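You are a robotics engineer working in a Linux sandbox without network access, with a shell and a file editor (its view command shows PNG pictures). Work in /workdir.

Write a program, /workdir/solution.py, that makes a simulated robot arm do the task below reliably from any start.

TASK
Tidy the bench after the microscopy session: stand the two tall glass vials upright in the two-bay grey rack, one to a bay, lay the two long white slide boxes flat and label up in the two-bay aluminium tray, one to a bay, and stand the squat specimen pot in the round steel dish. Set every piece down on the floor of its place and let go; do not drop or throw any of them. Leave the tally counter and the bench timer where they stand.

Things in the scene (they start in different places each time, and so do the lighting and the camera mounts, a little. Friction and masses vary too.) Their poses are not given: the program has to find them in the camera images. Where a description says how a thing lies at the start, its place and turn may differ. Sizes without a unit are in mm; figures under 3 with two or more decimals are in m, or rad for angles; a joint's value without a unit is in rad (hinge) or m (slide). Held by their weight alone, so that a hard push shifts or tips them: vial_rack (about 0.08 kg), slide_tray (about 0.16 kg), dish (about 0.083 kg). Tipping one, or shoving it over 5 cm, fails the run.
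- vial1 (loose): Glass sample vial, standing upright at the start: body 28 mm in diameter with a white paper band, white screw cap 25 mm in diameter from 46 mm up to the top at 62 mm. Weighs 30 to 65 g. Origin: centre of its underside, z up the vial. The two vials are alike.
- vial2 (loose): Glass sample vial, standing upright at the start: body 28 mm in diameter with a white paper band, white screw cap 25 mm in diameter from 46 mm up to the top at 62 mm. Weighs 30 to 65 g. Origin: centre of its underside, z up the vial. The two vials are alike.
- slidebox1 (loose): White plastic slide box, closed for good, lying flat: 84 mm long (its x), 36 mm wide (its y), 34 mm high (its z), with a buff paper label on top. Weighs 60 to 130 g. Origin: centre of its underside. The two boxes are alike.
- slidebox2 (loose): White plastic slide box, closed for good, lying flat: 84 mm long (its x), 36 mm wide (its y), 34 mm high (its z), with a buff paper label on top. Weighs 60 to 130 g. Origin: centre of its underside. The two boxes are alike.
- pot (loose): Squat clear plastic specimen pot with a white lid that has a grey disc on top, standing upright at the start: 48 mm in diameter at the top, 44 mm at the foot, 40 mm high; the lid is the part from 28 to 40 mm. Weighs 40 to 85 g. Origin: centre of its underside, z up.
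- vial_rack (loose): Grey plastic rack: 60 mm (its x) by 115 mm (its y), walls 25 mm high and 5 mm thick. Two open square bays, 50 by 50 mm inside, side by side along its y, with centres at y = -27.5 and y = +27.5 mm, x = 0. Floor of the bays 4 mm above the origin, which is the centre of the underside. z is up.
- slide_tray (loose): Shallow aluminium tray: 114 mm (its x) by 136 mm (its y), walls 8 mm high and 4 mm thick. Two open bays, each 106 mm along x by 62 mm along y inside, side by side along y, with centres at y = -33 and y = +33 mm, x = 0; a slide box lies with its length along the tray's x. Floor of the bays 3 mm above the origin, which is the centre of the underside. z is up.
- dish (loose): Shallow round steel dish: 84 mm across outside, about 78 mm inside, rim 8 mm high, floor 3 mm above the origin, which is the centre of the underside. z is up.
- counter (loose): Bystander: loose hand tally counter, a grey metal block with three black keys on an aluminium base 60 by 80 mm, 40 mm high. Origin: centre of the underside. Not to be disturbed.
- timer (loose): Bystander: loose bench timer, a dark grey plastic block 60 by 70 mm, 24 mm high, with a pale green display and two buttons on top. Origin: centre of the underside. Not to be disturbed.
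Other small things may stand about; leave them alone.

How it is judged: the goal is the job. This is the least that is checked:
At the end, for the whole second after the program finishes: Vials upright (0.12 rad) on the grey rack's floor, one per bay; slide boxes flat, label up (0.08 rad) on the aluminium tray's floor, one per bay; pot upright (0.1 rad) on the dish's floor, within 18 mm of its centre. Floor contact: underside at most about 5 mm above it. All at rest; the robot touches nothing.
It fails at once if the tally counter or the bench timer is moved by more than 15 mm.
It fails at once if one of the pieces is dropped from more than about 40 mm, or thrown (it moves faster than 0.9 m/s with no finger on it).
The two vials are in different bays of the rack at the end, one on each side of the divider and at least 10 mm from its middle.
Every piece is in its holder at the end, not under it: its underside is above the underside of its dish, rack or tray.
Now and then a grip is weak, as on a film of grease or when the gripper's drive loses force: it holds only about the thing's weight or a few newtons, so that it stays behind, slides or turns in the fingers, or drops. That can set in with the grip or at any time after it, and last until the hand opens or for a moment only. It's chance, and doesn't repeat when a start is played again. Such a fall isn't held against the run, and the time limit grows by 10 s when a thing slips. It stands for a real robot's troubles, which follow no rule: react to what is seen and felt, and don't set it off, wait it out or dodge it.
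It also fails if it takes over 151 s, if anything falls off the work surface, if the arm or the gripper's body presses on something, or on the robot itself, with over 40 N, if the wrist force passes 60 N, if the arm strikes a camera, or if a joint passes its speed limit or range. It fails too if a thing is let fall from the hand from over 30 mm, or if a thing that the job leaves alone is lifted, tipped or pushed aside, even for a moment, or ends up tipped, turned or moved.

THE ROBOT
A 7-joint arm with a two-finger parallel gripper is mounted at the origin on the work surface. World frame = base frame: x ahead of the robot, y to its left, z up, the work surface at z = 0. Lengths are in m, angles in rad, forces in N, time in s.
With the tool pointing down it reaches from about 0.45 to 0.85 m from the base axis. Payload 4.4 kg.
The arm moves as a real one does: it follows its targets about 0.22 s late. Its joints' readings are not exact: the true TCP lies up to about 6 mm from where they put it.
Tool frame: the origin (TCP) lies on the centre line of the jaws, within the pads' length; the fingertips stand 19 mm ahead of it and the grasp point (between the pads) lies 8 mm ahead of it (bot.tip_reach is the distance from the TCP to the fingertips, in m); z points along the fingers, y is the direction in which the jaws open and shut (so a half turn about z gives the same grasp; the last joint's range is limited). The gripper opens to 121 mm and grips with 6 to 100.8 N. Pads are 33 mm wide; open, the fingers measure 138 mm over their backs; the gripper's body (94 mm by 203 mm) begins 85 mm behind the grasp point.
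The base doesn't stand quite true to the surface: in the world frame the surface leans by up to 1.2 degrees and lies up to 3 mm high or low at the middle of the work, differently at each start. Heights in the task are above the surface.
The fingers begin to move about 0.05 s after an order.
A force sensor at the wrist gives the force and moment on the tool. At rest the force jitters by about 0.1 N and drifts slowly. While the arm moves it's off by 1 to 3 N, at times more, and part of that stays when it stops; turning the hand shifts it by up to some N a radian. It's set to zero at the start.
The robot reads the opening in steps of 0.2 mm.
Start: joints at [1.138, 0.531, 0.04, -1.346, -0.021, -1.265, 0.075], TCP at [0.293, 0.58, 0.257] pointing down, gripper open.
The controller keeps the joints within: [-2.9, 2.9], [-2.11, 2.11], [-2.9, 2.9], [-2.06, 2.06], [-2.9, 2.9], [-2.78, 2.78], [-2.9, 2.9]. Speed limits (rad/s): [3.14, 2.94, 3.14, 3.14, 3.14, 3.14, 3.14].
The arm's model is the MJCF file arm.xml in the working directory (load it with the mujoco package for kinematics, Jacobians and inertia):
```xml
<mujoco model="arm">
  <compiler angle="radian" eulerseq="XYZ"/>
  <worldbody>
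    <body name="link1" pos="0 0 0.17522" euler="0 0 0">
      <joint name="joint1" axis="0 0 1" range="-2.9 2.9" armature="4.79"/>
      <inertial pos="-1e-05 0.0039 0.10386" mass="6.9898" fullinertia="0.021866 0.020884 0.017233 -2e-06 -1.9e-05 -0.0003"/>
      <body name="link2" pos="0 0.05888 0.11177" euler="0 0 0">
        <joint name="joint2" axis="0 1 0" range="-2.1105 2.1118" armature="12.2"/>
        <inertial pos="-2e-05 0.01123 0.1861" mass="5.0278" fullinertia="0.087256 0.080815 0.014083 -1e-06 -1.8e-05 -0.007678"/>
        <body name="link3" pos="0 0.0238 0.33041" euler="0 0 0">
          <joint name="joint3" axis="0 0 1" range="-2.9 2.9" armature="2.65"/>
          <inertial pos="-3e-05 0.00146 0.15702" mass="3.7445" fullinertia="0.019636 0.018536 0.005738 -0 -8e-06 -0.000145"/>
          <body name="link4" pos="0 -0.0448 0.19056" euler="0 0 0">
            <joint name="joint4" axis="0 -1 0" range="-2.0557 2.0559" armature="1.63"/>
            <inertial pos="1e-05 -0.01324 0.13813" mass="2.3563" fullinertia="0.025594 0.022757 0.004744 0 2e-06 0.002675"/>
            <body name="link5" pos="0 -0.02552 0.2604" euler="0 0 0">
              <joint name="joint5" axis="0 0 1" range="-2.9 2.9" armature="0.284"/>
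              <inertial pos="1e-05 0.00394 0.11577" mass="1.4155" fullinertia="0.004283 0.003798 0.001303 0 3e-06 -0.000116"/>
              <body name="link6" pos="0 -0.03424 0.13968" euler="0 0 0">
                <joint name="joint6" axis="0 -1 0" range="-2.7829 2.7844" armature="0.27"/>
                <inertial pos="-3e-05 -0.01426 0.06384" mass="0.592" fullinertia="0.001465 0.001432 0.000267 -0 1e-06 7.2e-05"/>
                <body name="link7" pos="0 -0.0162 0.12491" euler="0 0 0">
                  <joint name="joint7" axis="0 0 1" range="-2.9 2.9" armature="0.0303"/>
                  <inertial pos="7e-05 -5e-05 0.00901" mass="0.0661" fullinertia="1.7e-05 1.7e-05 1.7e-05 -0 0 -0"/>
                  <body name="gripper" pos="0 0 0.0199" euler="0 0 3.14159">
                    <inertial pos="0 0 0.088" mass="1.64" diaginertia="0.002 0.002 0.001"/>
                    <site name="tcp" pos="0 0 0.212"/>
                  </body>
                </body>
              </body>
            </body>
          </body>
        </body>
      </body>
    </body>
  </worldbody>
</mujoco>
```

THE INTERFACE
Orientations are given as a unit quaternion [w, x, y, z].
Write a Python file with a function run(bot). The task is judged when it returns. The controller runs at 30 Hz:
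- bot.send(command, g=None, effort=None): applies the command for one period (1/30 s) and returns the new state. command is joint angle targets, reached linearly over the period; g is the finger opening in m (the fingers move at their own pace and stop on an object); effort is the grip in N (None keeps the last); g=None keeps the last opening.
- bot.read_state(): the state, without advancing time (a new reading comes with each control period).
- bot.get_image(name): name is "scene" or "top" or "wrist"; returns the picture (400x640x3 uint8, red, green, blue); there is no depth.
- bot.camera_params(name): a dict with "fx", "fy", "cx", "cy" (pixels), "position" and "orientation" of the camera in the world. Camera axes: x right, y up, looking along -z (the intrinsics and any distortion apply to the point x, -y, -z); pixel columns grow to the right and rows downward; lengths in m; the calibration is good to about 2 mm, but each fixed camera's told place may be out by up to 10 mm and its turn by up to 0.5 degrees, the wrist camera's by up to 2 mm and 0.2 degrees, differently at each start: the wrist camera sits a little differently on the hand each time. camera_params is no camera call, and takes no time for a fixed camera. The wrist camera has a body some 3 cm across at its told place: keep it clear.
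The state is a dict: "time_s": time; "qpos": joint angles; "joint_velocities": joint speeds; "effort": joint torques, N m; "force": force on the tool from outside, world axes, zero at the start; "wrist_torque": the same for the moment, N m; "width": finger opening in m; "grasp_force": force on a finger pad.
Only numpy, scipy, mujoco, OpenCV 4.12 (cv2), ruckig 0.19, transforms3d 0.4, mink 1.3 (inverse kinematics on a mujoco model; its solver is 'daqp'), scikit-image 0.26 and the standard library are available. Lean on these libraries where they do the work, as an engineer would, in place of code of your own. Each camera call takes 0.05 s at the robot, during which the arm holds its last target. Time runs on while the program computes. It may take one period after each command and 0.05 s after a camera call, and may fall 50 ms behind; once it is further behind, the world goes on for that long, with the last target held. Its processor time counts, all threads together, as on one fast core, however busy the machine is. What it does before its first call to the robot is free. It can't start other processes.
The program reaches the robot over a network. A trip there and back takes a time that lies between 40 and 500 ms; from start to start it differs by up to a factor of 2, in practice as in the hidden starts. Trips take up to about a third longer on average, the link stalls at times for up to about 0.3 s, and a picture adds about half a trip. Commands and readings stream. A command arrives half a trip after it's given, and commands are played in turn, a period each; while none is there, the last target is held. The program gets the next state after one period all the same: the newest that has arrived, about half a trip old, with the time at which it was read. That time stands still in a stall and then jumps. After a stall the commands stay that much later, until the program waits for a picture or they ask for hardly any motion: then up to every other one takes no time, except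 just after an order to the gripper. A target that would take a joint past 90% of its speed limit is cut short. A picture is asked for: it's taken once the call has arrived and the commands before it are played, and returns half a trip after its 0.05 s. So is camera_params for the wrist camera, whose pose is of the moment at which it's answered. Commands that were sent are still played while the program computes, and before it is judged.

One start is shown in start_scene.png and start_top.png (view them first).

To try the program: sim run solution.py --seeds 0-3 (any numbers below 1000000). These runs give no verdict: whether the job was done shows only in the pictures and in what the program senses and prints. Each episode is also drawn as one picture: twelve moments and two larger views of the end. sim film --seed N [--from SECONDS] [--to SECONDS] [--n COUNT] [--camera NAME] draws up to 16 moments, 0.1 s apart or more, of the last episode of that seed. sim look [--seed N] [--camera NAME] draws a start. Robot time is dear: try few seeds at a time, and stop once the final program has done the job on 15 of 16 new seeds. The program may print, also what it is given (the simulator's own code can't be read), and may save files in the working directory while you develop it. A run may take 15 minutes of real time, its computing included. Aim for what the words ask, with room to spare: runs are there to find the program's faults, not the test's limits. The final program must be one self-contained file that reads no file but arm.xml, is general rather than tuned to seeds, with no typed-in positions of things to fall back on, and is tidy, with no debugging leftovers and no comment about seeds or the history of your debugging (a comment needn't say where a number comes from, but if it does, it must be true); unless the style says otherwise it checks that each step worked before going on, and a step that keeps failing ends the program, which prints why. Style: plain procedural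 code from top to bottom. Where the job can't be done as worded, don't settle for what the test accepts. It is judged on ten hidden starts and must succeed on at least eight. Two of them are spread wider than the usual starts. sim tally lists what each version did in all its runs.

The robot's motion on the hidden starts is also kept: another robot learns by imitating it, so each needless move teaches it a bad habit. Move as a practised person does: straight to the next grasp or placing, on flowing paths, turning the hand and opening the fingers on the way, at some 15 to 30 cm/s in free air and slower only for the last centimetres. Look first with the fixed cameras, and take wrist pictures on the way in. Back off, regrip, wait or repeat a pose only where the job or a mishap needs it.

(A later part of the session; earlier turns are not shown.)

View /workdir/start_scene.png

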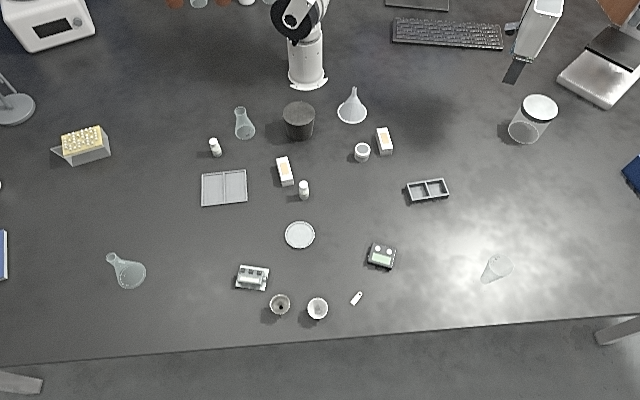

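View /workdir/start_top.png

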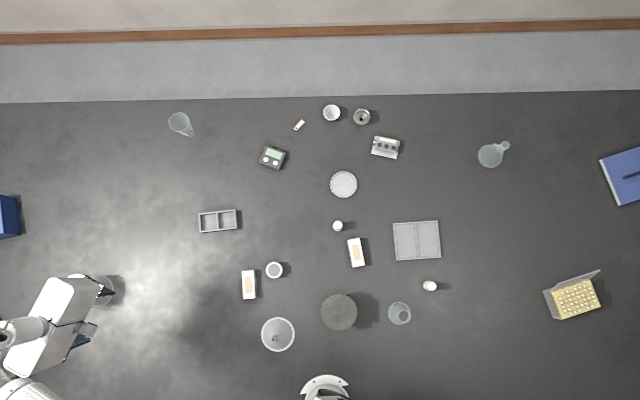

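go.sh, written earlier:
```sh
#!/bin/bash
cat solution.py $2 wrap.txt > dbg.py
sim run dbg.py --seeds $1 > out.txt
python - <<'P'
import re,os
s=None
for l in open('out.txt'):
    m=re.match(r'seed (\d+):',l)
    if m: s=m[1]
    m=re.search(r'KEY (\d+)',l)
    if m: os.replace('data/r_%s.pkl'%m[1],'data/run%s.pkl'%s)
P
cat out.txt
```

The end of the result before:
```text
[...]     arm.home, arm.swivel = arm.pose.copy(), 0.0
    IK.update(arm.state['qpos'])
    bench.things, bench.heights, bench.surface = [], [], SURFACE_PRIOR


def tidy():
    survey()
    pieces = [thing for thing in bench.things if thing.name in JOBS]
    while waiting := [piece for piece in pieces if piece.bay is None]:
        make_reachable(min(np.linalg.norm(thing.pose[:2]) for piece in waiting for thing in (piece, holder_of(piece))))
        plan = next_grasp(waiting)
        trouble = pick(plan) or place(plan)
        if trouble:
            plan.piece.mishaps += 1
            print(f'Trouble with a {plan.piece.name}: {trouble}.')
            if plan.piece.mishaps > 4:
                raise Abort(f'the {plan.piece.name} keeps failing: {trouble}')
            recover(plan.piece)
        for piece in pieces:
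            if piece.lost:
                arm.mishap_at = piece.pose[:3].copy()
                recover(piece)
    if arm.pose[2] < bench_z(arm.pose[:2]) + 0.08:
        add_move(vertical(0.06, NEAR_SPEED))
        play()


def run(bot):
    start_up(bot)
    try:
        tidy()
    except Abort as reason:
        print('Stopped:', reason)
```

```bash
cd /workdir && sed -n 1,350p solution.py
```

```bash
cd /workdir && sed -n 351,620p solution.py
```

```bash
cd /workdir && sed -n 621,900p solution.py; cat go.sh wrap.txt
```

```text
"""Tidy the bench: vials into the rack, slide boxes into the tray, the pot into the dish.

The fixed cameras find every thing by its outline. A wrist picture on the way in to each grasp
and each placing sharpens the poses and the plane of the bench. Pieces are set down by touch.
"""
from functools import lru_cache
from itertools import permutations
from types import SimpleNamespace

import cv2
import mink
import mujoco
import numpy as np
import ruckig
from scipy.interpolate import CubicHermiteSpline
from scipy.spatial import cKDTree
from transforms3d.euler import euler2mat
from transforms3d.quaternions import quat2mat

cv2.setNumThreads(1)

DT = 1 / 30
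SPEED = 0.28            # m/s in free air
NEAR_SPEED = 0.16       # m/s on the way down to a grasp
LOWER_SPEED = 0.11      # m/s on the way down with a piece
TOUCH_SPEED = 0.017     # m/s while feeling for the floor
GRIP = 14.0             # N
BUMP_FORCE = 15.0       # N on the wrist that stop a move
GRASP_AHEAD = 0.008     # from the TCP to the grasp point
OVERSHOOT = 0.008       # how far below the expected height to feel for the floor
TIP = 0.011             # from the grasp point to the fingertips
FINGER = 0.010          # thickness of a finger
LOOK_HEIGHT = 0.100     # of the grasp point above the bench, for the picture before a grasp

SURFACE_PRIOR = np.array([0.005, 0.0, 0.0, 0.02])      # see height_terms
SURFACE_SPREAD = np.array([0.004, 0.012, 0.012, 0.015])

# Grids on which outlines are matched: (cells along x and y, size of a cell).
BENCH_GRID = ((256, 480), 0.003)
BENCH_CORNER = np.array([0.12, -0.72])
LOCAL_GRID = ((160, 160), 0.0015)
WIDE_GRID = ((160, 160), 0.0025)


# ---------------------------------------------------------------- shapes

def circle(diameter, sign=1):
    """Outline rows (x, y, nx, ny) from sizes in mm; n points to the brighter side (+1: inside)."""
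    a = np.linspace(0, 2 * np.pi, int(np.pi * diameter / 2), endpoint=False)
    n = np.c_[np.cos(a), np.sin(a)]
    return np.c_[n * diameter / 2000, -sign * n]


def rectangle(lx, ly, sign=1, x=0, y=0):
    rows = []
    for nx, ny, across, length in ((1, 0, lx, ly), (-1, 0, lx, ly), (0, 1, ly, lx), (0, -1, ly, lx)):
        for s in np.linspace(2 - length / 2, length / 2 - 2, int(length / 2)):
            rows.append([(nx * across / 2 + ny * s + x) / 1000, (ny * across / 2 + nx * s + y) / 1000,
                         -sign * nx, -sign * ny])
    return np.array(rows)


def shape(height, turns, rim, marks=(), edges=None, top=None, period=np.pi):
    """A thing seen from above: its rim at this height, the marks within, and how many turns to try.

    Wide searches use the rim and the marks; so does the close fit, unless other edges are given.
    """
    marks = np.vstack([rim, *marks])
    return SimpleNamespace(height=height, top=top or height, period=period, yaws=np.arange(turns) * period / turns,
                           rim=rim[:, :2], radius=np.linalg.norm(rim[:, :2], axis=1).max(),
                           marks=marks, edges=marks if edges is None else np.vstack(edges))


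TRAY_WALLS = [rectangle(114, 136)] + [rectangle(106, 62, -1, y=y) for y in (-33, 33)]
CAP_AND_BAND = [rectangle(16, 25, x=23), rectangle(20, 28, x=-10)]
LID = [rectangle(12, 48, x=14)]
SHAPES = {
    'tray': shape(0.008, 36, rectangle(114, 136), edges=TRAY_WALLS),
    'rack': shape(0.025, 30, rectangle(60, 115), [rectangle(50, 50, -1, y=y) for y in (-27.5, 27.5)]),
    'dish': shape(0.008, 1, circle(84)),
    'box': shape(0.034, 24, rectangle(84, 36), [rectangle(46, 22, -1)]),
    'pot': shape(0.040, 1, circle(48), [circle(37.3, -1)]),
    'vial': shape(0.062, 1, circle(25)),
    # Toppled pieces; x points to the end that belongs on top.
    'lying vial': shape(0.016, 36, rectangle(62, 28), CAP_AND_BAND, CAP_AND_BAND, top=0.028, period=2 * np.pi),
    'lying pot': shape(0.028, 36, rectangle(40, 47), LID, LID, top=0.048, period=2 * np.pi),
    'lying box': shape(0.036, 24, rectangle(34, 84)),
}
COUNTS = {'tray': 1, 'rack': 1, 'dish': 1, 'box': 2, 'pot': 1, 'vial': 2}

# Per piece: its holder, the bays along the holder's y, the height of their floor,
# the height of the grasp point on the piece, and the piece's width.
JOBS = {
    'vial': SimpleNamespace(holder='rack', bays=(-0.0275, 0.0275), floor=0.004, grasp=0.042, width=0.028),
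    'box': SimpleNamespace(holder='tray', bays=(-0.033, 0.033), floor=0.003, grasp=0.025, width=0.036),
    'pot': SimpleNamespace(holder='dish', bays=(0.0,), floor=0.003, grasp=0.027, width=0.048),
}

MODEL = mujoco.MjModel.from_xml_path('arm.xml')
DATA = mujoco.MjData(MODEL)
IK = mink.Configuration(MODEL)
IK_HAND = mink.FrameTask('tcp', 'site', position_cost=1.0, orientation_cost=0.3)
IK_ELBOW = mink.PostureTask(MODEL, cost=[0, 0, 0.02, 0, 0, 0, 0])
IK_LIMITS = [mink.ConfigurationLimit(MODEL, min_distance_from_limits=0.03)]

# arm.pose is the commanded (x, y, z of the grasp point, yaw, pitch, elbow swivel);
# arm.plan holds its increments for the periods to come.
arm = SimpleNamespace()
bench = SimpleNamespace()


class Abort(Exception):
    """The job cannot go on."""


def turn(angle):
    return np.array([[np.cos(angle), -np.sin(angle)], [np.sin(angle), np.cos(angle)]])


def wrap(angle, period):
    return (angle + period / 2) % period - period / 2


# ---------------------------------------------------------------- motion

def hand_rotation(yaw, pitch):
    return euler2mat(np.pi, pitch, yaw)


def hand_frame(qpos):
    """Grasp point and rotation of the hand."""
    DATA.qpos[:] = qpos
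    mujoco.mj_kinematics(MODEL, DATA)
    rotation = DATA.site_xmat[0].reshape(3, 3).copy()
    return DATA.site_xpos[0] + GRASP_AHEAD * rotation[:, 2], rotation


def solve_joints(configuration, pose, rounds):
    rotation = hand_rotation(pose[3], pose[4])
    IK_HAND.set_target(mink.SE3.from_rotation_and_translation(
        mink.SO3.from_matrix(rotation), pose[:3] - GRASP_AHEAD * rotation[:, 2]))
    IK_ELBOW.set_target(np.array([0, 0, pose[5], 0, 0, 0, 0]))
    for _ in range(rounds):
        velocity = mink.solve_ik(configuration, [IK_HAND, IK_ELBOW], 1.0, 'daqp', 1e-6, limits=IK_LIMITS)
        configuration.integrate_inplace(velocity, 1.0)
    return configuration.q


def profile(length, speed, end_speed=0.0):
    """Share of a jerk-limited move that is done after each period."""
    if length < 1e-5:
        return np.ones(1)
    move = ruckig.InputParameter(1)
    move.target_position, move.target_velocity = [length], [end_speed]
    move.max_velocity, move.max_acceleration, move.max_jerk = [speed], [0.8], [7.0]
    trajectory = ruckig.Trajectory(1)
    ruckig.Ruckig(1).calculate(move, trajectory)
    times = np.linspace(0, trajectory.duration, int(np.ceil(trajectory.duration / DT)) + 1)[1:]
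    return np.array([trajectory.at_time(t)[0][0] for t in times]) / length


def straight(delta, speed, end_speed=0.0):
    """Offsets from the present pose, period by period, along a straight move."""
    length = max(np.linalg.norm(delta[:3]), 0.17 * abs(delta[3]), 0.35 * abs(delta[4]), 0.25 * abs(delta[5]))
    return np.outer(profile(length, speed, end_speed), delta)


def vertical(dz, speed, end_speed=0.0):
    return straight(np.array([0, 0, dz, 0, 0, 0]), speed, end_speed)


def add_move(offsets, start=0):
    """Lay a move over the plan; moves that overlap blend into one path."""
    missing = start + len(offsets) - len(arm.plan)
    arm.plan = np.vstack([arm.plan, np.zeros((max(missing, 0), 6))])
    arm.plan[start:start + len(offsets)] += np.diff(offsets, axis=0, prepend=0)


def feel(state):
    """Take in a new state. If the piece is gone, open at once so that the fingers cannot come down on it."""
    arm.state = state
    if arm.held_width is None:
        return
    closed = arm.held_width - state['width']
    arm.grip_faltered |= state['grasp_force'] < 0.6 * GRIP or closed > 0.002
    if closed > 0.0042 or (closed > 0.0015 and state['grasp_force'] < 0.05):
        arm.mishap_at = hand_frame(state['qpos'])[0]
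        arm.opening, arm.held_width, arm.dropped = arm.held_width + 0.018, None, True


def step():
    if len(arm.plan):
        arm.pose, arm.plan = arm.pose + arm.plan[0], arm.plan[1:]
    feel(arm.bot.send(solve_joints(IK, arm.pose, 2), arm.opening, GRIP))


def halt():
    """Replace the plan by a quick stop, taking back any descent that the arm has yet to follow."""
    arm.plan = arm.plan[:7] * np.linspace(7 / 8, 1 / 8, 7)[:len(arm.plan), None]
    behind = hand_frame(arm.state['qpos'])[0][2] - arm.pose[2]
    if behind > 0:
        arm.plan[:, 2] = 0
        add_move(np.outer([0.3, 0.7, 1.0], [0, 0, behind, 0, 0, 0]))
    while len(arm.plan):
        step()


def play(periods=None):
    """Run the plan; halt and return False if the piece in the hand is lost or the hand meets something."""
    for _ in range(len(arm.plan[:periods])):
        rising = arm.plan[0, 2] > 0
        step()
        if arm.dropped or (np.linalg.norm(arm.state['force']) > BUMP_FORCE and not rising):
            halt()
            return False
    return True


def wait_until(condition, seconds):
    for _ in range(int(seconds / DT)):
        if condition():
            return True
        step()
    return condition()


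def make_reachable(radius):
    """Swing the elbow out, if need be, to reach in to this radius."""
    arm.swivel = min(arm.swivel, np.interp(radius, [0.39, 0.41, 0.44, 0.47, 0.52], [-1.5, -1.25, -0.85, -0.5, 0]))


def travel(goal, hang, reach, ignore=None, opening=None):
    """Plan one blended rise, crossing and sinking to the goal pose, clear of what is on the bench.

    The hand and its load hang this far below the grasp point and reach this far to the sides.
    """
    start = arm.pose
    across = straight((goal - start) * [1, 1, 0, 1, 1, 1], SPEED)
    gone = np.linalg.norm(across[:, :2], axis=1)
    path = start[:2] + across[:, :2]

    # Bow the line outwards where it would pass too near the base.
    radius = np.linalg.norm(path, axis=1)
    inner = min(np.linalg.norm(start[:2]), np.linalg.norm(goal[:2]), 0.50) - 0.003
    bow = gone * (gone[-1] - gone)
    path *= (1 + bow * np.max(np.maximum(inner - radius, 0) / (bow + 1e-9)) / radius)[:, None]
    across[:, :2] = path - start[:2]

    # The height needed along it; the hand's body must also clear any tall clutter.
    points = obstacles(ignore)
    nearby = cKDTree(points[:, :2]).query_ball_point(path, reach + 0.012)
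    tops = np.array([points[near, 2].max(initial=0) for near in nearby])
    for_load = hang + np.maximum(tops + 0.010, np.minimum(gone, 0.03))
    for_body = 0.065 * (cKDTree(bench.tall).query(path)[0] < 0.125)
    needed = bench_z(path) + np.maximum(for_load, for_body)
    cruise = max(needed.max() + 0.008, goal[2], start[2])
    needed[(gone < 0.002) & (np.abs(across[:, 3:5]).sum(axis=1) < 0.03)] = -1

    rise = vertical(cruise - start[2], SPEED)
    heights = np.r_[start[2] + rise[:, 2], np.full(len(across), cruise)]
    leave = next(k for k in range(len(rise) + 1) if (heights[k:k + len(across)] >= needed).all())
    sink = vertical(goal[2] - cruise, NEAR_SPEED)
    heights = np.r_[np.full(len(across), cruise), cruise + sink[:, 2]]
    overlap = next((k for k in range(min(len(sink), len(across)), 0, -1)
                    if (heights[k:k + len(across)] >= needed).all()), 0)
    add_move(rise)
    add_move(across, leave)
    add_move(sink, leave + len(across) - overlap)
    if opening is not None:
        if not play(leave + 10):    # the fingers answer sooner than the arm, so let it get clear first
            return False
        arm.opening = opening
    return play()


def travel_empty(goal, opening, hang=0.02):
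    if not travel(goal, hang, 0.04, opening=opening):
        raise Abort('the hand ran into something')


# ---------------------------------------------------------------- pictures

def project(view, points):
    c = (points - view.position) @ view.rotation
    return np.stack([view.cx - view.fx * c[..., 0] / c[..., 2], view.cy + view.fy * c[..., 1] / c[..., 2]], -1)


def make_view(image, params, position, rotation):
    """The blue channel shows the buff label best; clear marks the pixels that show the bench."""
    clear = np.zeros(image.shape[:2], np.uint8)
    clear[4:-4, 4:-4] = 1
    return SimpleNamespace(blue=image[..., 2].astype(np.float32), clear=clear, position=position,
                           rotation=rotation, **{k: params[k] for k in ('fx', 'fy', 'cx', 'cy')})


def fixed_view(name):
    params = arm.bot.camera_params(name)
    return make_view(arm.bot.get_image(name), params, params['position'], quat2mat(params['orientation']))


def blot_out(view, points):
    cv2.fillConvexPoly(view.clear, cv2.convexHull(project(view, points).astype(np.int32)), 0)


def wrist_view():
    """A wrist picture with the pose at which it was taken; retaken if a stall leaves that in doubt."""
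    while True:
        before = arm.bot.read_state()
        image = arm.bot.get_image('wrist')
        after = arm.bot.read_state()
        feel(after)
        span = after['time_s'] - before['time_s']
        moved = np.linalg.norm(hand_frame(after['qpos'])[0] - hand_frame(before['qpos'])[0])
        if 0.06 < span < 0.2 or moved < 0.002:
            break
    qpos = after['qpos']
    if span > 0.06:
        joints = CubicHermiteSpline([0, span], [before['qpos'], after['qpos']],
                                    [before['joint_velocities'], after['joint_velocities']])
        qpos = joints((span - 0.05) * 2 / 3)
    point, rotation = hand_frame(qpos)
    view = make_view(image, arm.lens, point + rotation @ arm.camera_offset, rotation @ arm.camera_turn)
    view.hand, view.hand_rotation = point, rotation
    view.clear[254:] = 0    # the gripper's body
    for side in (-1, 1):
        finger = [[x, side * (after['width'] / 2 + y), z] for x in (-0.019, 0.019)
                  for y, z in ((-0.002, 0.014), (0.011, 0.014), (-0.002, -0.07), (0.028, -0.07))]
        blot_out(view, point + np.array(finger) @ rotation.T)
    return view


def slopes(view, z, corner, grid):
    """Brightness gradient (x, y) of the picture laid onto the level plane at z."""
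    size, cell = grid
    lens = np.array([[view.fx, 0, -view.cx], [0, -view.fy, -view.cy], [0, 0, -1]])
    warp = lens @ view.rotation.T @ np.c_[[0, cell, 0], [cell, 0, 0], np.r_[corner, z] - view.position]
    flat = cv2.warpPerspective(view.blue, warp, size[::-1], flags=cv2.INTER_LINEAR | cv2.WARP_INVERSE_MAP)
    clear = cv2.warpPerspective(view.clear, warp, size[::-1], flags=cv2.INTER_NEAREST | cv2.WARP_INVERSE_MAP)
    return cv2.Sobel(flat, -1, 0, 1, scale=1 / 8) * clear, cv2.Sobel(flat, -1, 1, 0, scale=1 / 8) * clear


def spectra(edges, yaws, grid):
    """Spectra of the edges' normals, for each of these turns."""
    size, cell = grid
    result = []
    for yaw in yaws:
        i, j = np.rint(edges[:, :2] @ turn(yaw).T / cell).astype(int).T
        normals = np.zeros((2,) + size, np.float32)
        np.add.at(normals, (slice(None), i, j), turn(yaw) @ edges[:, 2:].T / len(edges))
        result.append([cv2.dft(normals[0]), cv2.dft(normals[1])])
```

```text
    return result


@lru_cache(maxsize=None)
def search_templates(name, grid):
    return spectra(SHAPES[name].marks, SHAPES[name].yaws, grid)


def match(view, templates, z, corner, grid):
    """How well (0 to 1) each template fits the picture at each cell of the plane at z."""
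    gx, gy = slopes(view, z, corner, grid)
    strength = np.sqrt(gx * gx + gy * gy + 12 ** 2)
    fx, fy = cv2.dft(gx / strength), cv2.dft(gy / strength)
    return np.array([cv2.idft(cv2.mulSpectrums(fx, tx, 0, conjB=True) + cv2.mulSpectrums(fy, ty, 0, conjB=True),
                              flags=cv2.DFT_SCALE | cv2.DFT_REAL_OUTPUT) for tx, ty in templates])


def outline(name, pose, points=None):
    """Points of a shape's top (its rim by default) in the world; pose is (x, y, z of the underside, yaw)."""
    points = SHAPES[name].rim if points is None else points
    return np.c_[points @ turn(pose[3]).T + pose[:2], np.full(len(points), pose[2] + SHAPES[name].height)]


def fit_edges(view, name, pose, z_prior, z_spread):
    """Pull a shape onto the picture's edges; gives the pose, the shares seen and matched, and their strength."""
    edges, pose = SHAPES[name].edges, pose.copy()
    prior = np.array([1e3, 1e3, 0.04 * len(edges) / z_spread ** 2, 10])
    rows = np.arange(len(edges))
    for reach in (4, 3, 2):
        pixels = project(view, outline(name, pose, edges[:, :2]))
        normals = project(view, outline(name, pose, edges[:, :2] + 1e-4 * edges[:, 2:])) - pixels
        normals /= np.linalg.norm(normals, axis=1)[:, None]
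        along = np.arange(-reach - 1, reach + 1.1, 0.5)
        probes = (pixels[:, None] + along[:, None] * normals[:, None]).astype(np.float32)
        seen = cv2.remap(view.clear, probes, None, cv2.INTER_NEAREST).all(axis=1)
        values = cv2.remap(view.blue, probes, None, cv2.INTER_LINEAR)
        rises = values[:, 2:] - values[:, :-2]
        k = rises[:, 1:-1].argmax(axis=1) + 1
        left, peak, right = rises[rows, k - 1], rises[rows, k], rises[rows, k + 1]
        found = seen & (peak > 3) & (peak >= left) & (peak >= right)
        offsets = along[k + 1] + 0.25 * (left - right) / np.minimum(left - 2 * peak + right, -1e-6)
        jacobian = np.stack([((project(view, outline(name, pose + nudge, edges[:, :2])) - pixels) * normals)
                             .sum(axis=1) / 1e-5 for nudge in 1e-5 * np.eye(4)], axis=1)
        change = np.zeros(4)
        for _ in range(4):
            weights = found * np.minimum(peak / 15, 1) / (1 + ((offsets - jacobian @ change) / (0.2 * reach)) ** 2)
            change = np.linalg.solve(jacobian.T @ (weights[:, None] * jacobian) + np.diag(prior),
                                     jacobian.T @ (weights * offsets) + prior * [0, 0, z_prior - pose[2], 0])
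        pose += change
    tolerance = 1.6 if name.startswith('lying') else 0.9    # pixels; a lying cylinder is not flat
    matched = found & (np.abs(offsets - jacobian @ change) < tolerance)
    return SimpleNamespace(pose=pose, seen=seen.mean(), matched=matched.sum() / max(seen.sum(), 1),
                           support=(matched * np.sqrt(np.abs(peak))).sum() / max(seen.sum(), 1))


def grid_cells(corner, grid):
    return corner + grid[1] * np.moveaxis(np.indices(grid[0]), 0, -1)


def covered(things, corner, grid, margin):
    """Mask of the grid cells that lie under these things or within the margin of them."""
    size, cell = grid
    mask = np.zeros(size, np.uint8)
    for thing in things:
        rim = np.rint((outline(thing.shape, thing.pose)[:, 1::-1] - corner[::-1]) / cell).astype(np.int32)
        cv2.fillConvexPoly(mask, cv2.convexHull(rim), 1)
    return cv2.dilate(mask, np.ones((2 * round(margin / cell) + 1,) * 2, np.uint8)) > 0


def free_cells(piece, corner, grid):
    """Mask of the grid cells where a stray piece may be: off the other pieces and the clutter.

    A piece that the wrist camera has yet to see may itself have been taken for clutter.
    """
    others = [thing for thing in bench.things if thing.name in JOBS and thing is not piece]
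    clutter = cKDTree(bench.tall).query(grid_cells(corner, grid), distance_upper_bound=0.01)[0] < 0.01
    return ~(covered(others, corner, grid, 0.008) | (clutter & piece.seen))


def locate(view, name, guess, slack, z_spread):
    """The best fit of a shape within slack of the guess in a wrist picture, or None."""
    form = SHAPES[name]
    corner = guess[:2] - LOCAL_GRID[1] * np.array(LOCAL_GRID[0]) / 2
    cells = grid_cells(corner, LOCAL_GRID)
    distance = np.linalg.norm(cells - guess[:2], axis=-1)
    penalty = (0.05 * distance / slack + (distance > slack)).astype(np.float32)
    yaws = guess[3] + (np.arange(-3, 4) * 0.035 if len(form.yaws) > 1 else np.zeros(1))
    templates, starts = spectra(form.edges, yaws, LOCAL_GRID), []
    for z in guess[2] + np.arange(-2, 3) * 0.8 * z_spread:
        scores = match(view, templates, z + form.height, corner, LOCAL_GRID) - penalty
        k, i, j = np.unravel_index(scores.argmax(), scores.shape)
        starts.append((scores[k, i, j], np.r_[cells[i, j], z, yaws[k]]))
    fit = fit_edges(view, name, max(starts, key=lambda start: start[0])[1], guess[2], z_spread)
    return fit if fit.seen > 0.2 and fit.matched > 0.5 else None


# ---------------------------------------------------------------- the bench

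def height_terms(xy):
    """The bench's height in the joints' readings: a leaning plane, plus a rise with the reach."""
    return np.stack([np.ones(xy.shape[:-1]), xy[..., 0] - 0.55, xy[..., 1], np.linalg.norm(xy, axis=-1) - 0.58], -1)


def bench_z(xy):
    return height_terms(xy) @ bench.surface


def add_bench_height(point, spread):
    """Refit the bench's height with one more point on it."""
    bench.heights.append(np.r_[height_terms(point[:2]), point[2]] / spread)
    rows = np.vstack(bench.heights + [np.c_[np.eye(4), SURFACE_PRIOR] / SURFACE_SPREAD[:, None]])
    bench.surface = np.linalg.lstsq(rows[:, :4], rows[:, 4], rcond=None)[0]


def obstacles(ignore=None):
    """Rows (x, y, height above the bench) along the rims of things and of the clutter."""
    rows = [np.c_[bench.clutter, np.full(len(bench.clutter), 0.04)]]
    for thing in bench.things:
        if thing is not ignore:
            rim = outline(thing.shape, thing.pose)
            rim[:, 2] = SHAPES[thing.shape].top + 0.004 * (thing.bay is not None)
            rows.append(rim)
    return np.vstack(rows)


def spot(views, name, free, count=1):
    """The likeliest (score, pose) of a shape on the free cells, from both fixed cameras, best first."""
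    cells = grid_cells(BENCH_CORNER, BENCH_GRID)
    turns = [match(view, search_templates(name, BENCH_GRID), SHAPES[name].height, BENCH_CORNER, BENCH_GRID)
             for view in views]
    top, scene = (scores.max(axis=0) for scores in turns)
    disagreement = cv2.getStructuringElement(cv2.MORPH_ELLIPSE, (23, 23))
    # A real thing has bare bench around it, unlike a button on the timer or a part of the counter.
    distance = BENCH_GRID[1] * np.hypot(*(np.indices((81, 81)) - 40))
    ring = (np.abs(distance - SHAPES[name].radius - 0.018) < 0.009).astype(np.float32)
    edges = np.hypot(*slopes(views[0], SHAPES[name].height, BENCH_CORNER, BENCH_GRID)) > 15
    crowding = cv2.filter2D(edges.astype(np.float32), -1, ring / ring.sum())
    both = []
    # Glare may spoil one camera's view, so the better score counts more. The top camera's place is preferred.
    for own, other, handicap in ((top, scene, 0.0), (scene, top, 0.06)):
        other = cv2.dilate(other, disagreement)
        score = 0.65 * np.maximum(own, other) + 0.35 * np.minimum(own, other) - 0.2 * np.maximum(other - own, 0)
        both.append((score - handicap - 0.3 * crowding) * free * (own > 0.45))
    both = np.array(both)
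    found = []
    for _ in range(count):
        camera, i, j = np.unravel_index(both.argmax(), both.shape)
        yaw = wrap(SHAPES[name].yaws[turns[camera][:, i, j].argmax()], SHAPES[name].period)
        found.append((both[camera, i, j], np.r_[cells[i, j], 0, yaw]))
        both[:, np.linalg.norm(cells - cells[i, j], axis=-1) < 0.04] = 0
    return found


def survey():
    """Find all things, and the clutter around them, with the two fixed cameras."""
    top, scene = fixed_view('top'), fixed_view('scene')
    cells = grid_cells(BENCH_CORNER, BENCH_GRID)
    in_reach = np.abs(np.linalg.norm(cells, axis=-1) - 0.62) < 0.26
    for name, count in COUNTS.items():
        free = in_reach & ~covered(bench.things, BENCH_CORNER, BENCH_GRID, 0.015)
        for score, pose in spot((top, scene), name, free, count):
            if score < 0.45:
                raise Abort(f'the fixed cameras do not show every {name}')
            bench.things.append(SimpleNamespace(name=name, shape=name, pose=pose, seen=False, bay=None,
                                                mishaps=0, lost=False, perched=False))

    edges = cells[::2, ::2][cv2.dilate(np.hypot(*slopes(top, 0.04, BENCH_CORNER, BENCH_GRID)),
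                                       np.ones((2, 2), np.uint8))[::2, ::2] > 12]
    known = cKDTree(np.vstack([outline(t.name, t.pose, SHAPES[t.name].edges[:, :2])[:, :2] for t in bench.things]))
    middles = cKDTree([t.pose[:2] for t in bench.things if t.name in ('tray', 'dish')])
    edges = edges[(middles.query(edges)[0] > 0.05) & (np.linalg.norm(edges, axis=1) < 0.9)]
    distance = known.query(edges)[0]
    bench.clutter, bench.tall = edges[distance > 0.025], edges[distance > 0.055]


def in_view(view, thing):
    rim = project(view, outline(thing.shape, thing.pose)).astype(np.float32)
    return cv2.remap(view.clear, rim[None], None, cv2.INTER_NEAREST).mean() > 0.75


def update_things(view, target, held=None):
    """Sharpen the target, and whatever else shows for the first time; False if the target is not there."""
    for thing in bench.things:
        if thing is held or (thing.seen and thing is not target):
            continue
        rough = thing.name in ('vial', 'pot', 'dish')    # round things tell their height less well
        if not thing.seen or (rough and thing.bay is None and not thing.mishaps):
            thing.pose[2] = bench_z(thing.pose[:2])
        if thing is not target and not in_view(view, thing):
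            continue
        z_spread = 0.003 if rough else 0.007
        fit = locate(view, thing.shape, thing.pose, 0.018 if thing.seen else 0.03, z_spread)
        if fit is None:
            if thing is target:
                return False
            continue
        if not thing.seen and (thing is target or thing.name != 'vial'):
            # The fixed cameras' error is much the same for all things, so pass it on.
            shift = (fit.pose[:2] - thing.pose[:2]) / (2 if bench.heights else 1)
            bench.clutter, bench.tall = bench.clutter + shift, bench.tall + shift
            for other in bench.things:
                if not other.seen:
                    other.pose[:2] += shift
        thing.pose, thing.seen = fit.pose, True
        if not thing.mishaps and thing.bay is None:
            add_bench_height(fit.pose, (0.004 if rough else 0.001) / fit.seen / fit.matched ** 4)
    return True


# ---------------------------------------------------------------- choosing the next piece

def holder_of(piece):
    return next(thing for thing in bench.things if thing.name == JOBS[piece.name].holder)


def bay_centre(piece, bay):
    holder = holder_of(piece).pose
    return holder[:2] + turn(holder[3]) @ [0, bay]


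def finger_room(points, xy, yaws, width, tip_height):
    """For each yaw, the free gap beside a piece into which the fingers must go."""
    near = points[(np.linalg.norm(points[:, :2] - xy, axis=1) < 0.1) & (points[:, 2] > tip_height - 0.001), :2] - xy
    local = np.abs(np.array([near @ turn(yaw) for yaw in yaws]))
    sideways = np.maximum(local[..., 0] - 0.020, 0)
    return (local[..., 1] - width / 2 + 5 * sideways).min(axis=1, initial=0.04)


def yaw_costs(points, xy, yaws, width, height):
    """Cost, like metres of travel, of cramped fingers, tall clutter by the hand and the last joint's range."""
    room = finger_room(points, xy, yaws, width, height - TIP)
    near = bench.tall[np.linalg.norm(bench.tall - xy, axis=1) < 0.16] - xy
    local = np.abs(np.array([near @ turn(yaw) for yaw in yaws]))
    body_room = (local - [0.047, 0.102]).max(axis=2).min(axis=1, initial=0.03)
    last_joint = np.abs(np.arctan2(xy[1], xy[0]) - yaws + 0.7 * arm.swivel)
    return (30 * np.maximum(0.032 - room, 0) + 300 * np.maximum(0.019 - room, 0)
            + 10 * np.clip(0.03 - body_room, 0, 0.06) + 1000 * (last_joint > 2.4))


def best_grasp(piece):
    """The cheapest way to take a piece to a free bay."""
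    job, points, options = JOBS[piece.name], obstacles(piece), []
    used = [thing.bay for thing in bench.things if thing.name == piece.name]
    if piece.name == 'box':
        grips = [(job.width, 0, 0), (0.084, np.pi / 2, 0.6)]
        steps = np.arange(-2, 3) * np.pi
    else:
        grips = [(job.width, 0, 0)]
        steps = np.arange(-18, 19) * np.pi / 12
    for width, quarter, extra in grips:
        picks = wrap(piece.pose[3], np.pi) + quarter + steps
        places = wrap(holder_of(piece).pose[3], np.pi) + quarter + steps
        pick_costs = yaw_costs(points, piece.pose[:2], picks, width, job.grasp) + 0.08 * np.abs(picks - arm.pose[3])
        for bay in (bay for bay in job.bays if bay not in used):
            centre = bay_centre(piece, bay)
            costs = (pick_costs[:, None] + yaw_costs(points, centre, places, width, job.grasp + job.floor)
                     + 0.08 * np.abs(picks[:, None] - places) + extra + 0.2 * np.linalg.norm(centre - piece.pose[:2]))
            i, j = np.unravel_index(costs.argmin(), costs.shape)
            options.append(SimpleNamespace(piece=piece, bay=bay, width=width, pick_yaw=picks[i], place_yaw=places[j],
                                           cost=costs[i, j] + np.linalg.norm(piece.pose[:2] - arm.pose[:2])))
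    return min(options, key=lambda option: option.cost)


def next_grasp(waiting):
    """The grasp that is easiest now and leaves the least empty travel for the rest."""
    def cost(plan):
        rest = [piece for piece in waiting if piece is not plan.piece]
        return plan.cost + min(sum(np.linalg.norm(holder_of(a).pose[:2] - b.pose[:2])
                                   for a, b in zip((plan.piece,) + order, order)) for order in permutations(rest))
    return min((best_grasp(piece) for piece in waiting), key=cost)
```

```text


# ---------------------------------------------------------------- picking and placing

def pose_at(xy, z, yaw, pitch=0.0):
    return np.array([xy[0], xy[1], z, yaw, pitch, arm.swivel])


def opening_for(piece, yaw, width, height):
    """Jaw opening that shares the free gap between the piece and its neighbours."""
    room = finger_room(obstacles(piece), piece.pose[:2], [yaw], width, height - TIP)[0]
    return width + np.clip(room - FINGER, 0.010, 0.022)


def lower(goal, doubt=0.0):
    """Sink ever more slowly until a touch, which is due at the goal pose or up to the doubt above it.

    Returns how far above the goal the touch came, or None if there was none.
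    """
    add_move(straight((goal - arm.pose) * [1, 1, 0, 1, 1, 1], SPEED))
    speed, forces, touch, settling = 0.0, [], None, 10
    while touch is None and settling and not arm.dropped:
        to_go = arm.pose[2] - goal[2] - 0.004
        sure = to_go - max(doubt, 0.025 * arm.grip_faltered)
        speed = min(speed + 0.7 * DT, LOWER_SPEED, TOUCH_SPEED + max(3.5 * sure, min(3.5 * to_go, 0.006), 0))
        if arm.pose[2] > goal[2] - OVERSHOOT:
            add_move(np.array([[0, 0, -speed * DT, 0, 0, 0]]))
        else:
            settling -= 1
        step()
        height = hand_frame(arm.state['qpos'])[0][2] - goal[2]
        forces.append(arm.state['force'][2])
        push, jump = forces[-1] - np.median(forces), forces[-1] - np.median(forces[-7:])
        # Higher up it takes a harder push, which turns a piece that hangs askew level.
        if push > 12 or (height < 0.006 and (push > 3.5 or jump > 1.8)):
            touch = height
    if arm.dropped:
        halt()
    else:
        arm.plan = arm.plan[:0]
        add_move(vertical(hand_frame(arm.state['qpos'])[0][2] - arm.pose[2], SPEED))
    return touch


def take(goal, width, by_feel=False):
    """Go down to the goal pose and close the fingers; True if they firmly hold something this wide.

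    By feel, the last part is slow and stops just above whatever the fingers meet.
    """
    if by_feel:
        touch = lower(goal + [0, 0, OVERSHOOT, 0, 0, 0], 0.025)
        play()
        if touch is not None:
            goal = goal + [0, 0, OVERSHOOT + touch + 0.003, 0, 0, 0]
    aim = straight((goal - arm.pose) * [1, 1, 0, 1, 1, 1], SPEED)
    add_move(aim)
    add_move(vertical(goal[2] - arm.pose[2], NEAR_SPEED), max(len(aim) - 9, 0))
    if not play():
        return False
    wait_until(lambda: np.linalg.norm(hand_frame(arm.state['qpos'])[0] - goal[:3]) < 0.008, 1.0)
    opening, arm.opening = arm.opening, width - 0.012
    firm = wait_until(lambda: abs(arm.state['width'] - width) < 0.004 and arm.state['grasp_force'] > 0.6 * GRIP, 0.9)
    if not firm:
        arm.opening = opening
        wait_until(lambda: arm.state['width'] > opening - 0.003, 0.8)
        return False
    arm.held_width, arm.grip_faltered = min(arm.state['width'], width), False
    arm.opening = arm.held_width - 0.006
    return True


def release(width):
    """Open just enough to come clear of the piece."""
    arm.held_width, arm.opening = None, width + 0.009
    if not wait_until(lambda: arm.state['width'] > width + 0.001, 2.0):
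        raise Abort('the gripper does not open')


def pick(plan):
    """Returns what went wrong, or None."""
    piece, height = plan.piece, JOBS[plan.piece.name].grasp
    yaw_before = piece.pose[3]
    above = pose_at(piece.pose[:2], bench_z(piece.pose[:2]) + LOOK_HEIGHT, plan.pick_yaw)
    opening = opening_for(piece, plan.pick_yaw, plan.width, height)
    # Before the first wrist picture the piece may be 2 cm off, where narrow jaws would hide it.
    travel_empty(above, opening if bench.heights else max(opening, 0.08), hang=TIP)
    arm.mishap_at = piece.pose[:3].copy()
    if not update_things(wrist_view(), piece):
        return 'it is not where it was'
    if piece.name == 'box':
        plan.pick_yaw += wrap(piece.pose[3] - yaw_before, np.pi)
    arm.opening = opening_for(piece, plan.pick_yaw, plan.width, height)
    if not take(pose_at(piece.pose[:2], piece.pose[2] + height, plan.pick_yaw), plan.width, by_feel=piece.perched):
        return 'the fingers got no firm grip on it'
    return None


def seat_in_hand(view, plan):
    """How far the held piece has shifted from where it was grasped, and the doubt in its height.

    Also blots the piece out of the view. A vial is too hidden by the fingers to be measured.
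    """
    name = plan.piece.name
    yaw = np.arctan2(view.hand_rotation[1, 0], view.hand_rotation[0, 0]) + plan.piece.pose[3] - plan.pick_yaw
    seat = np.r_[view.hand - [0, 0, JOBS[name].grasp], yaw]
    fit = None if name == 'vial' else locate(view, name, seat, 0.02, 0.008)
    rim = outline(name, seat, 1.15 * SHAPES[name].rim)
    blot_out(view, np.vstack([rim, rim - [0, 0, SHAPES[name].height]]))
    if fit is None:
        return np.zeros(2), 0.025 if name == 'box' else 0.0
    shift = fit.pose[:3] - seat[:3]
    return shift[:2] * (name == 'box' and np.linalg.norm(shift[:2]) > 0.004), 0.025 * (shift[2] < -0.006)


def place(plan):
    """Returns what went wrong, or None."""
    piece, job, holder = plan.piece, JOBS[plan.piece.name], holder_of(plan.piece)
    xy, yaw_before = bay_centre(piece, plan.bay), holder.pose[3]
    reach = max(SHAPES[piece.name].radius, plan.width / 2 + 0.015)
    above = pose_at(xy, bench_z(xy) + job.grasp + 0.05, plan.place_yaw)
    if not travel(above, job.grasp, reach, ignore=piece):
        if arm.dropped:
            return 'it slipped out of the fingers'
        raise Abort(f'the {piece.name} ran into something on the way to the {holder.name}')

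    view = wrist_view()
    shift, doubt = seat_in_hand(view, plan)
    if not update_things(view, holder, held=piece):
        doubt = max(doubt, 0.01)
    yaw = plan.place_yaw + (wrap(holder.pose[3] - yaw_before, np.pi) if piece.name == 'box' else 0)
    xy, floor = bay_centre(piece, plan.bay), holder.pose[2] + job.floor
    height = lower(pose_at(xy - shift, floor + job.grasp, yaw), doubt)
    if arm.dropped:
        return 'it slipped out of the fingers'
    release(plan.width)
    piece.pose = np.r_[xy, floor, piece.pose[3] + yaw - plan.pick_yaw]
    arm.mishap_at = piece.pose[:3].copy()
    if height is None or height > 0.009:
        return 'the floor was not felt where it should be'
    if not holder.seen:
        return f'the wrist camera did not show the {holder.name}'
    piece.bay = plan.bay
    return None


# ---------------------------------------------------------------- after a mishap

def easiest_yaw(xy, yaws):
    """Of these yaws, the one that the last joint reaches with the least turning."""
    last_joint = np.abs(np.arctan2(xy[1], xy[0]) - yaws + 0.7 * arm.swivel)
    return yaws[np.argmin(np.abs(yaws - arm.pose[3]) + 100 * np.maximum(last_joint - 2.2, 0))]


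def seam_side(view, pose):
    """+1 or -1: the side, along x, of the seam under a toppled box's lid."""
    darkest = []
    for side in (1, -1):
        lines = [[side * x, y] for x in np.linspace(0.005, 0.009, 9) for y in np.linspace(-0.03, 0.03, 20)]
        pixels = project(view, outline('lying box', pose, np.array(lines))).astype(np.float32).reshape(9, 20, 2)
        darkest.append(cv2.remap(view.blue, pixels, None, cv2.INTER_LINEAR).mean(axis=1).min())
    return 1 if darkest[0] < darkest[1] else -1


def support_height(piece):
    """Height of the highest thing that the piece lies in, on or against; zero on the open bench."""
    rim, tops = outline(piece.shape, piece.pose)[::3, :2], [0.0]
    for thing in bench.things:
        hull = cv2.convexHull(outline(thing.shape, thing.pose)[:, :2].astype(np.float32))
        if thing is not piece and max(cv2.pointPolygonTest(hull, point, True) for point in rim) > 0.005:
            tops.append(SHAPES[thing.shape].top)
    return max(tops)


def recognise(view, piece, xy):
    """The (shape, pose) in which the piece shows near a spot in a wrist picture, or None."""
    corner = xy - WIDE_GRID[1] * np.array(WIDE_GRID[0]) / 2
    cells, z = grid_cells(corner, WIDE_GRID), bench_z(xy) + 0.002
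    free = free_cells(piece, corner, WIDE_GRID) & (np.linalg.norm(cells - xy, axis=-1) < 0.15)
    best, most = None, 0
    for name in (piece.name, 'lying ' + piece.name):
        scores = match(view, search_templates(name, WIDE_GRID), z + SHAPES[name].height, corner, WIDE_GRID) * free
        k, i, j = np.unravel_index(scores.argmax(), scores.shape)
        guess = np.r_[cells[i, j], z, wrap(SHAPES[name].yaws[k], SHAPES[name].period)]
        fit = locate(view, name, guess, 0.008, 0.003 if name in ('vial', 'pot') else 0.007)
        # A vial, white on white or leaning on something, may fit only loosely.
        if fit and fit.seen > 0.6 and fit.support > 3 and (fit.matched > 0.7 or piece.name == 'vial'):
            evidence = fit.support * fit.matched * len(SHAPES[name].edges)
            if evidence > most:
                best, most = (name, fit.pose), evidence
    return best


def look_for(piece, xy):
    """Look down on a spot and find the piece there, standing or toppled; True if it is there."""
    yaw = easiest_yaw(xy, arm.pose[3] + np.arange(-6, 7) * 0.4)
    over = xy - turn(yaw) @ [0.02, 0]
    over *= np.clip(np.linalg.norm(over), 0.40, 0.82) / np.linalg.norm(over)
    make_reachable(np.linalg.norm(over) + 0.02)
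    travel_empty(pose_at(over, bench_z(over) + 0.13, yaw), 0.11)
    wait_until(lambda: arm.state['width'] > 0.1 and np.abs(arm.state['joint_velocities']).max() < 0.05, 1.0)
    view = wrist_view()
    found = recognise(view, piece, xy)
    if found is None:
        return False
    (piece.shape, piece.pose), piece.seen = found, True
    if piece.shape != 'vial' and support_height(piece) > 0.02:
        raised = np.r_[piece.pose[:2], bench_z(xy) + 0.02, piece.pose[3]]
        piece.pose = getattr(locate(view, piece.shape, raised, 0.02, 0.004), 'pose', raised)
    if piece.shape == 'lying box' and seam_side(view, piece.pose) < 0:
        piece.pose[3] += np.pi
    for thing in bench.things:
        if thing is not piece and np.linalg.norm(thing.pose[:2] - piece.pose[:2]) < 0.12 and in_view(view, thing):
            thing.lost = not update_things(view, thing, held=piece) and thing.bay is not None
    return True


def search(piece):
    """Find a piece that has strayed out of the wrist camera's view, with the arm out of the way."""
    travel_empty(pose_at(arm.home[:2], arm.home[2], arm.home[3]), arm.opening, hang=0.15)
    views = fixed_view('top'), fixed_view('scene')
    in_reach = np.abs(np.linalg.norm(grid_cells(BENCH_CORNER, BENCH_GRID), axis=-1) - 0.62) < 0.24
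    free = in_reach & free_cells(piece, BENCH_CORNER, BENCH_GRID)
    leads = [lead for name in (piece.name, 'lying ' + piece.name) for lead in spot(views, name, free, 2)]
    for score, pose in sorted(leads, key=lambda lead: -lead[0])[:3]:
        if score > 0.3 and look_for(piece, pose[:2]):
            return
    raise Abort(f'the {piece.name} cannot be found')


def room_to_roll(piece, xy, yaw):
    """Margin for the hand to lean both ways along yaw at xy; negative if it is cramped or out of reach."""
    lean = turn(yaw) @ [0.25, 0]
    wrist = np.linalg.norm([xy + lean, xy - lean], axis=1)
    margins = [wrist.min() - 0.52, 0.84 - wrist.max(), np.linalg.norm(xy) - 0.53]
    rims = [(outline(thing.shape, thing.pose)[:, :2], SHAPES[thing.shape].top) for thing in bench.things
            if thing is not piece]
    for points, top in rims + [(bench.tall, 0.15)]:
        fingers = (0.06, 0.02 + SHAPES[piece.shape].radius + FINGER)
        needed = (0.22, 0.125) if top > 0.1 else (0.15, 0.115) if top > 0.036 else fingers
        margins.append((np.abs((points - xy) @ turn(yaw)) - needed).max(axis=1).min(initial=1))
    return min(margins)


def carry_to_free_spot(piece):
    """Lay a toppled piece where, and pointing so that, it can be stood up."""
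    spots = [(radius * turn(angle)[:, 0], angle + np.pi / 2)
             for radius in (0.55, 0.59, 0.63, 0.67, 0.71, 0.75) for angle in np.arange(-1, 1.01, 0.1)]
    xy, along = max(spots, key=lambda s: min(room_to_roll(piece, *s), 0.008)
                    - 0.01 * np.linalg.norm(s[0] - piece.pose[:2]))
    if room_to_roll(piece, xy, along) < 0:
        raise Abort(f'there is no room to stand the {piece.name} up')
    form, points = SHAPES[piece.shape], obstacles(piece)
    length, breadth = np.ptp(form.rim, axis=0)
    height = max(form.top / 2 + 0.003, support_height(piece) + TIP + 0.002)
    grips = [(piece.pose[:2] + turn(piece.pose[3] + quarter) @ [aside, 0], piece.pose[3] + quarter, width, aside)
             for quarter, width in ((0, breadth), (np.pi / 2, length)) for aside in (0, -0.008, 0.008)]
    at, yaw, width, _ = max(grips, key=lambda g: min(finger_room(points, g[0], [g[1]], g[2], height - TIP)[0], 0.018)
                            - 0.2 * abs(g[3]) - 0.1 * g[2])
    yaw = easiest_yaw(at, yaw + np.arange(-3, 4) * np.pi)
    make_reachable(np.linalg.norm(at))
    travel_empty(pose_at(at, bench_z(at) + height + 0.06, yaw), opening_for(piece, yaw, width, height))
    if take(pose_at(at, bench_z(at) + height, yaw), width, by_feel=True):
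        yaw = easiest_yaw(xy, wrap(yaw + along - piece.pose[3], np.pi) + np.arange(-2, 3) * np.pi)
        set_on_bench(piece, pose_at(xy, bench_z(xy) + min(height, form.top / 2 + 0.008), yaw), height, width)


def roll_upright(piece):
    """Grasp a toppled piece with the hand leaning one way and set it down leaning the other."""
    length, width = np.ptp(SHAPES[piece.shape].rim, axis=0)
    corner = 0.020      # how far the leaning fingers reach below the grasp point
    upright_height = max(length / 2, corner + 0.008)
    at = piece.pose[:2] + turn(piece.pose[3]) @ [upright_height - length / 2, 0]
    arm.swivel = 0.0
    yaw = easiest_yaw(at, piece.pose[3] + np.arange(-3, 4) * np.pi)
    pitch = np.pi / 4 * np.cos(yaw - piece.pose[3])
    travel_empty(pose_at(at, bench_z(at) + 0.11, yaw), width + 0.024)
    travel_empty(pose_at(at, bench_z(at) + 0.07, yaw, pitch), width + 0.024)
    if take(pose_at(at, bench_z(at) + corner - 0.009, yaw, pitch), width, by_feel=True):
        surface = arm.pose[2] - corner - 0.003
        set_on_bench(piece, pose_at(at, surface + upright_height, yaw, -pitch), 0.045, width)
#!/bin/bash
cat solution.py $2 wrap.txt > dbg.py
sim run dbg.py --seeds $1 > out.txt
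python - <<'P'
import re,os
s=None
for l in open('out.txt'):
    m=re.match(r'seed (\d+):',l)
    if m: s=m[1]
    m=re.search(r'KEY (\d+)',l)
    if m and os.path.exists('data/r_%s.pkl'%m[1]): os.replace('data/r_%s.pkl'%m[1],'data/run%s.pkl'%s)
P
cat out.txt


_run = run
def run(bot):
    import pickle, traceback
    log = []
    class B:
        tip_reach = 0.019
        def send(s, q, g=None, e=None):
            st = bot.send(q, g, e); log.append(('send', np.array(q), g, st, arm.pose.copy())); return st
        def read_state(s):
            st = bot.read_state(); log.append(('state', st)); return st
        def get_image(s, n):
            im = bot.get_image(n); log.append(('img', n, im)); return im
        def camera_params(s, n):
            p = bot.camera_params(n); log.append(('par', n, p)); return p
    global wrist_view
    wv = wrist_view
    def wrist_view(*a):
        v = wv(*a); log.append(('view', dict(vars(v), blue=None, clear=v.clear.copy()))); return v
    key = '%d' % (bot.camera_params('top')['position'][0] * 1e6)
    print('KEY', key)
    try:
        _run(B())
    except Exception:
        print(traceback.format_exc())
    finally:
        pickle.dump(log, open('data/r_%s.pkl' % key, 'wb'))
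```

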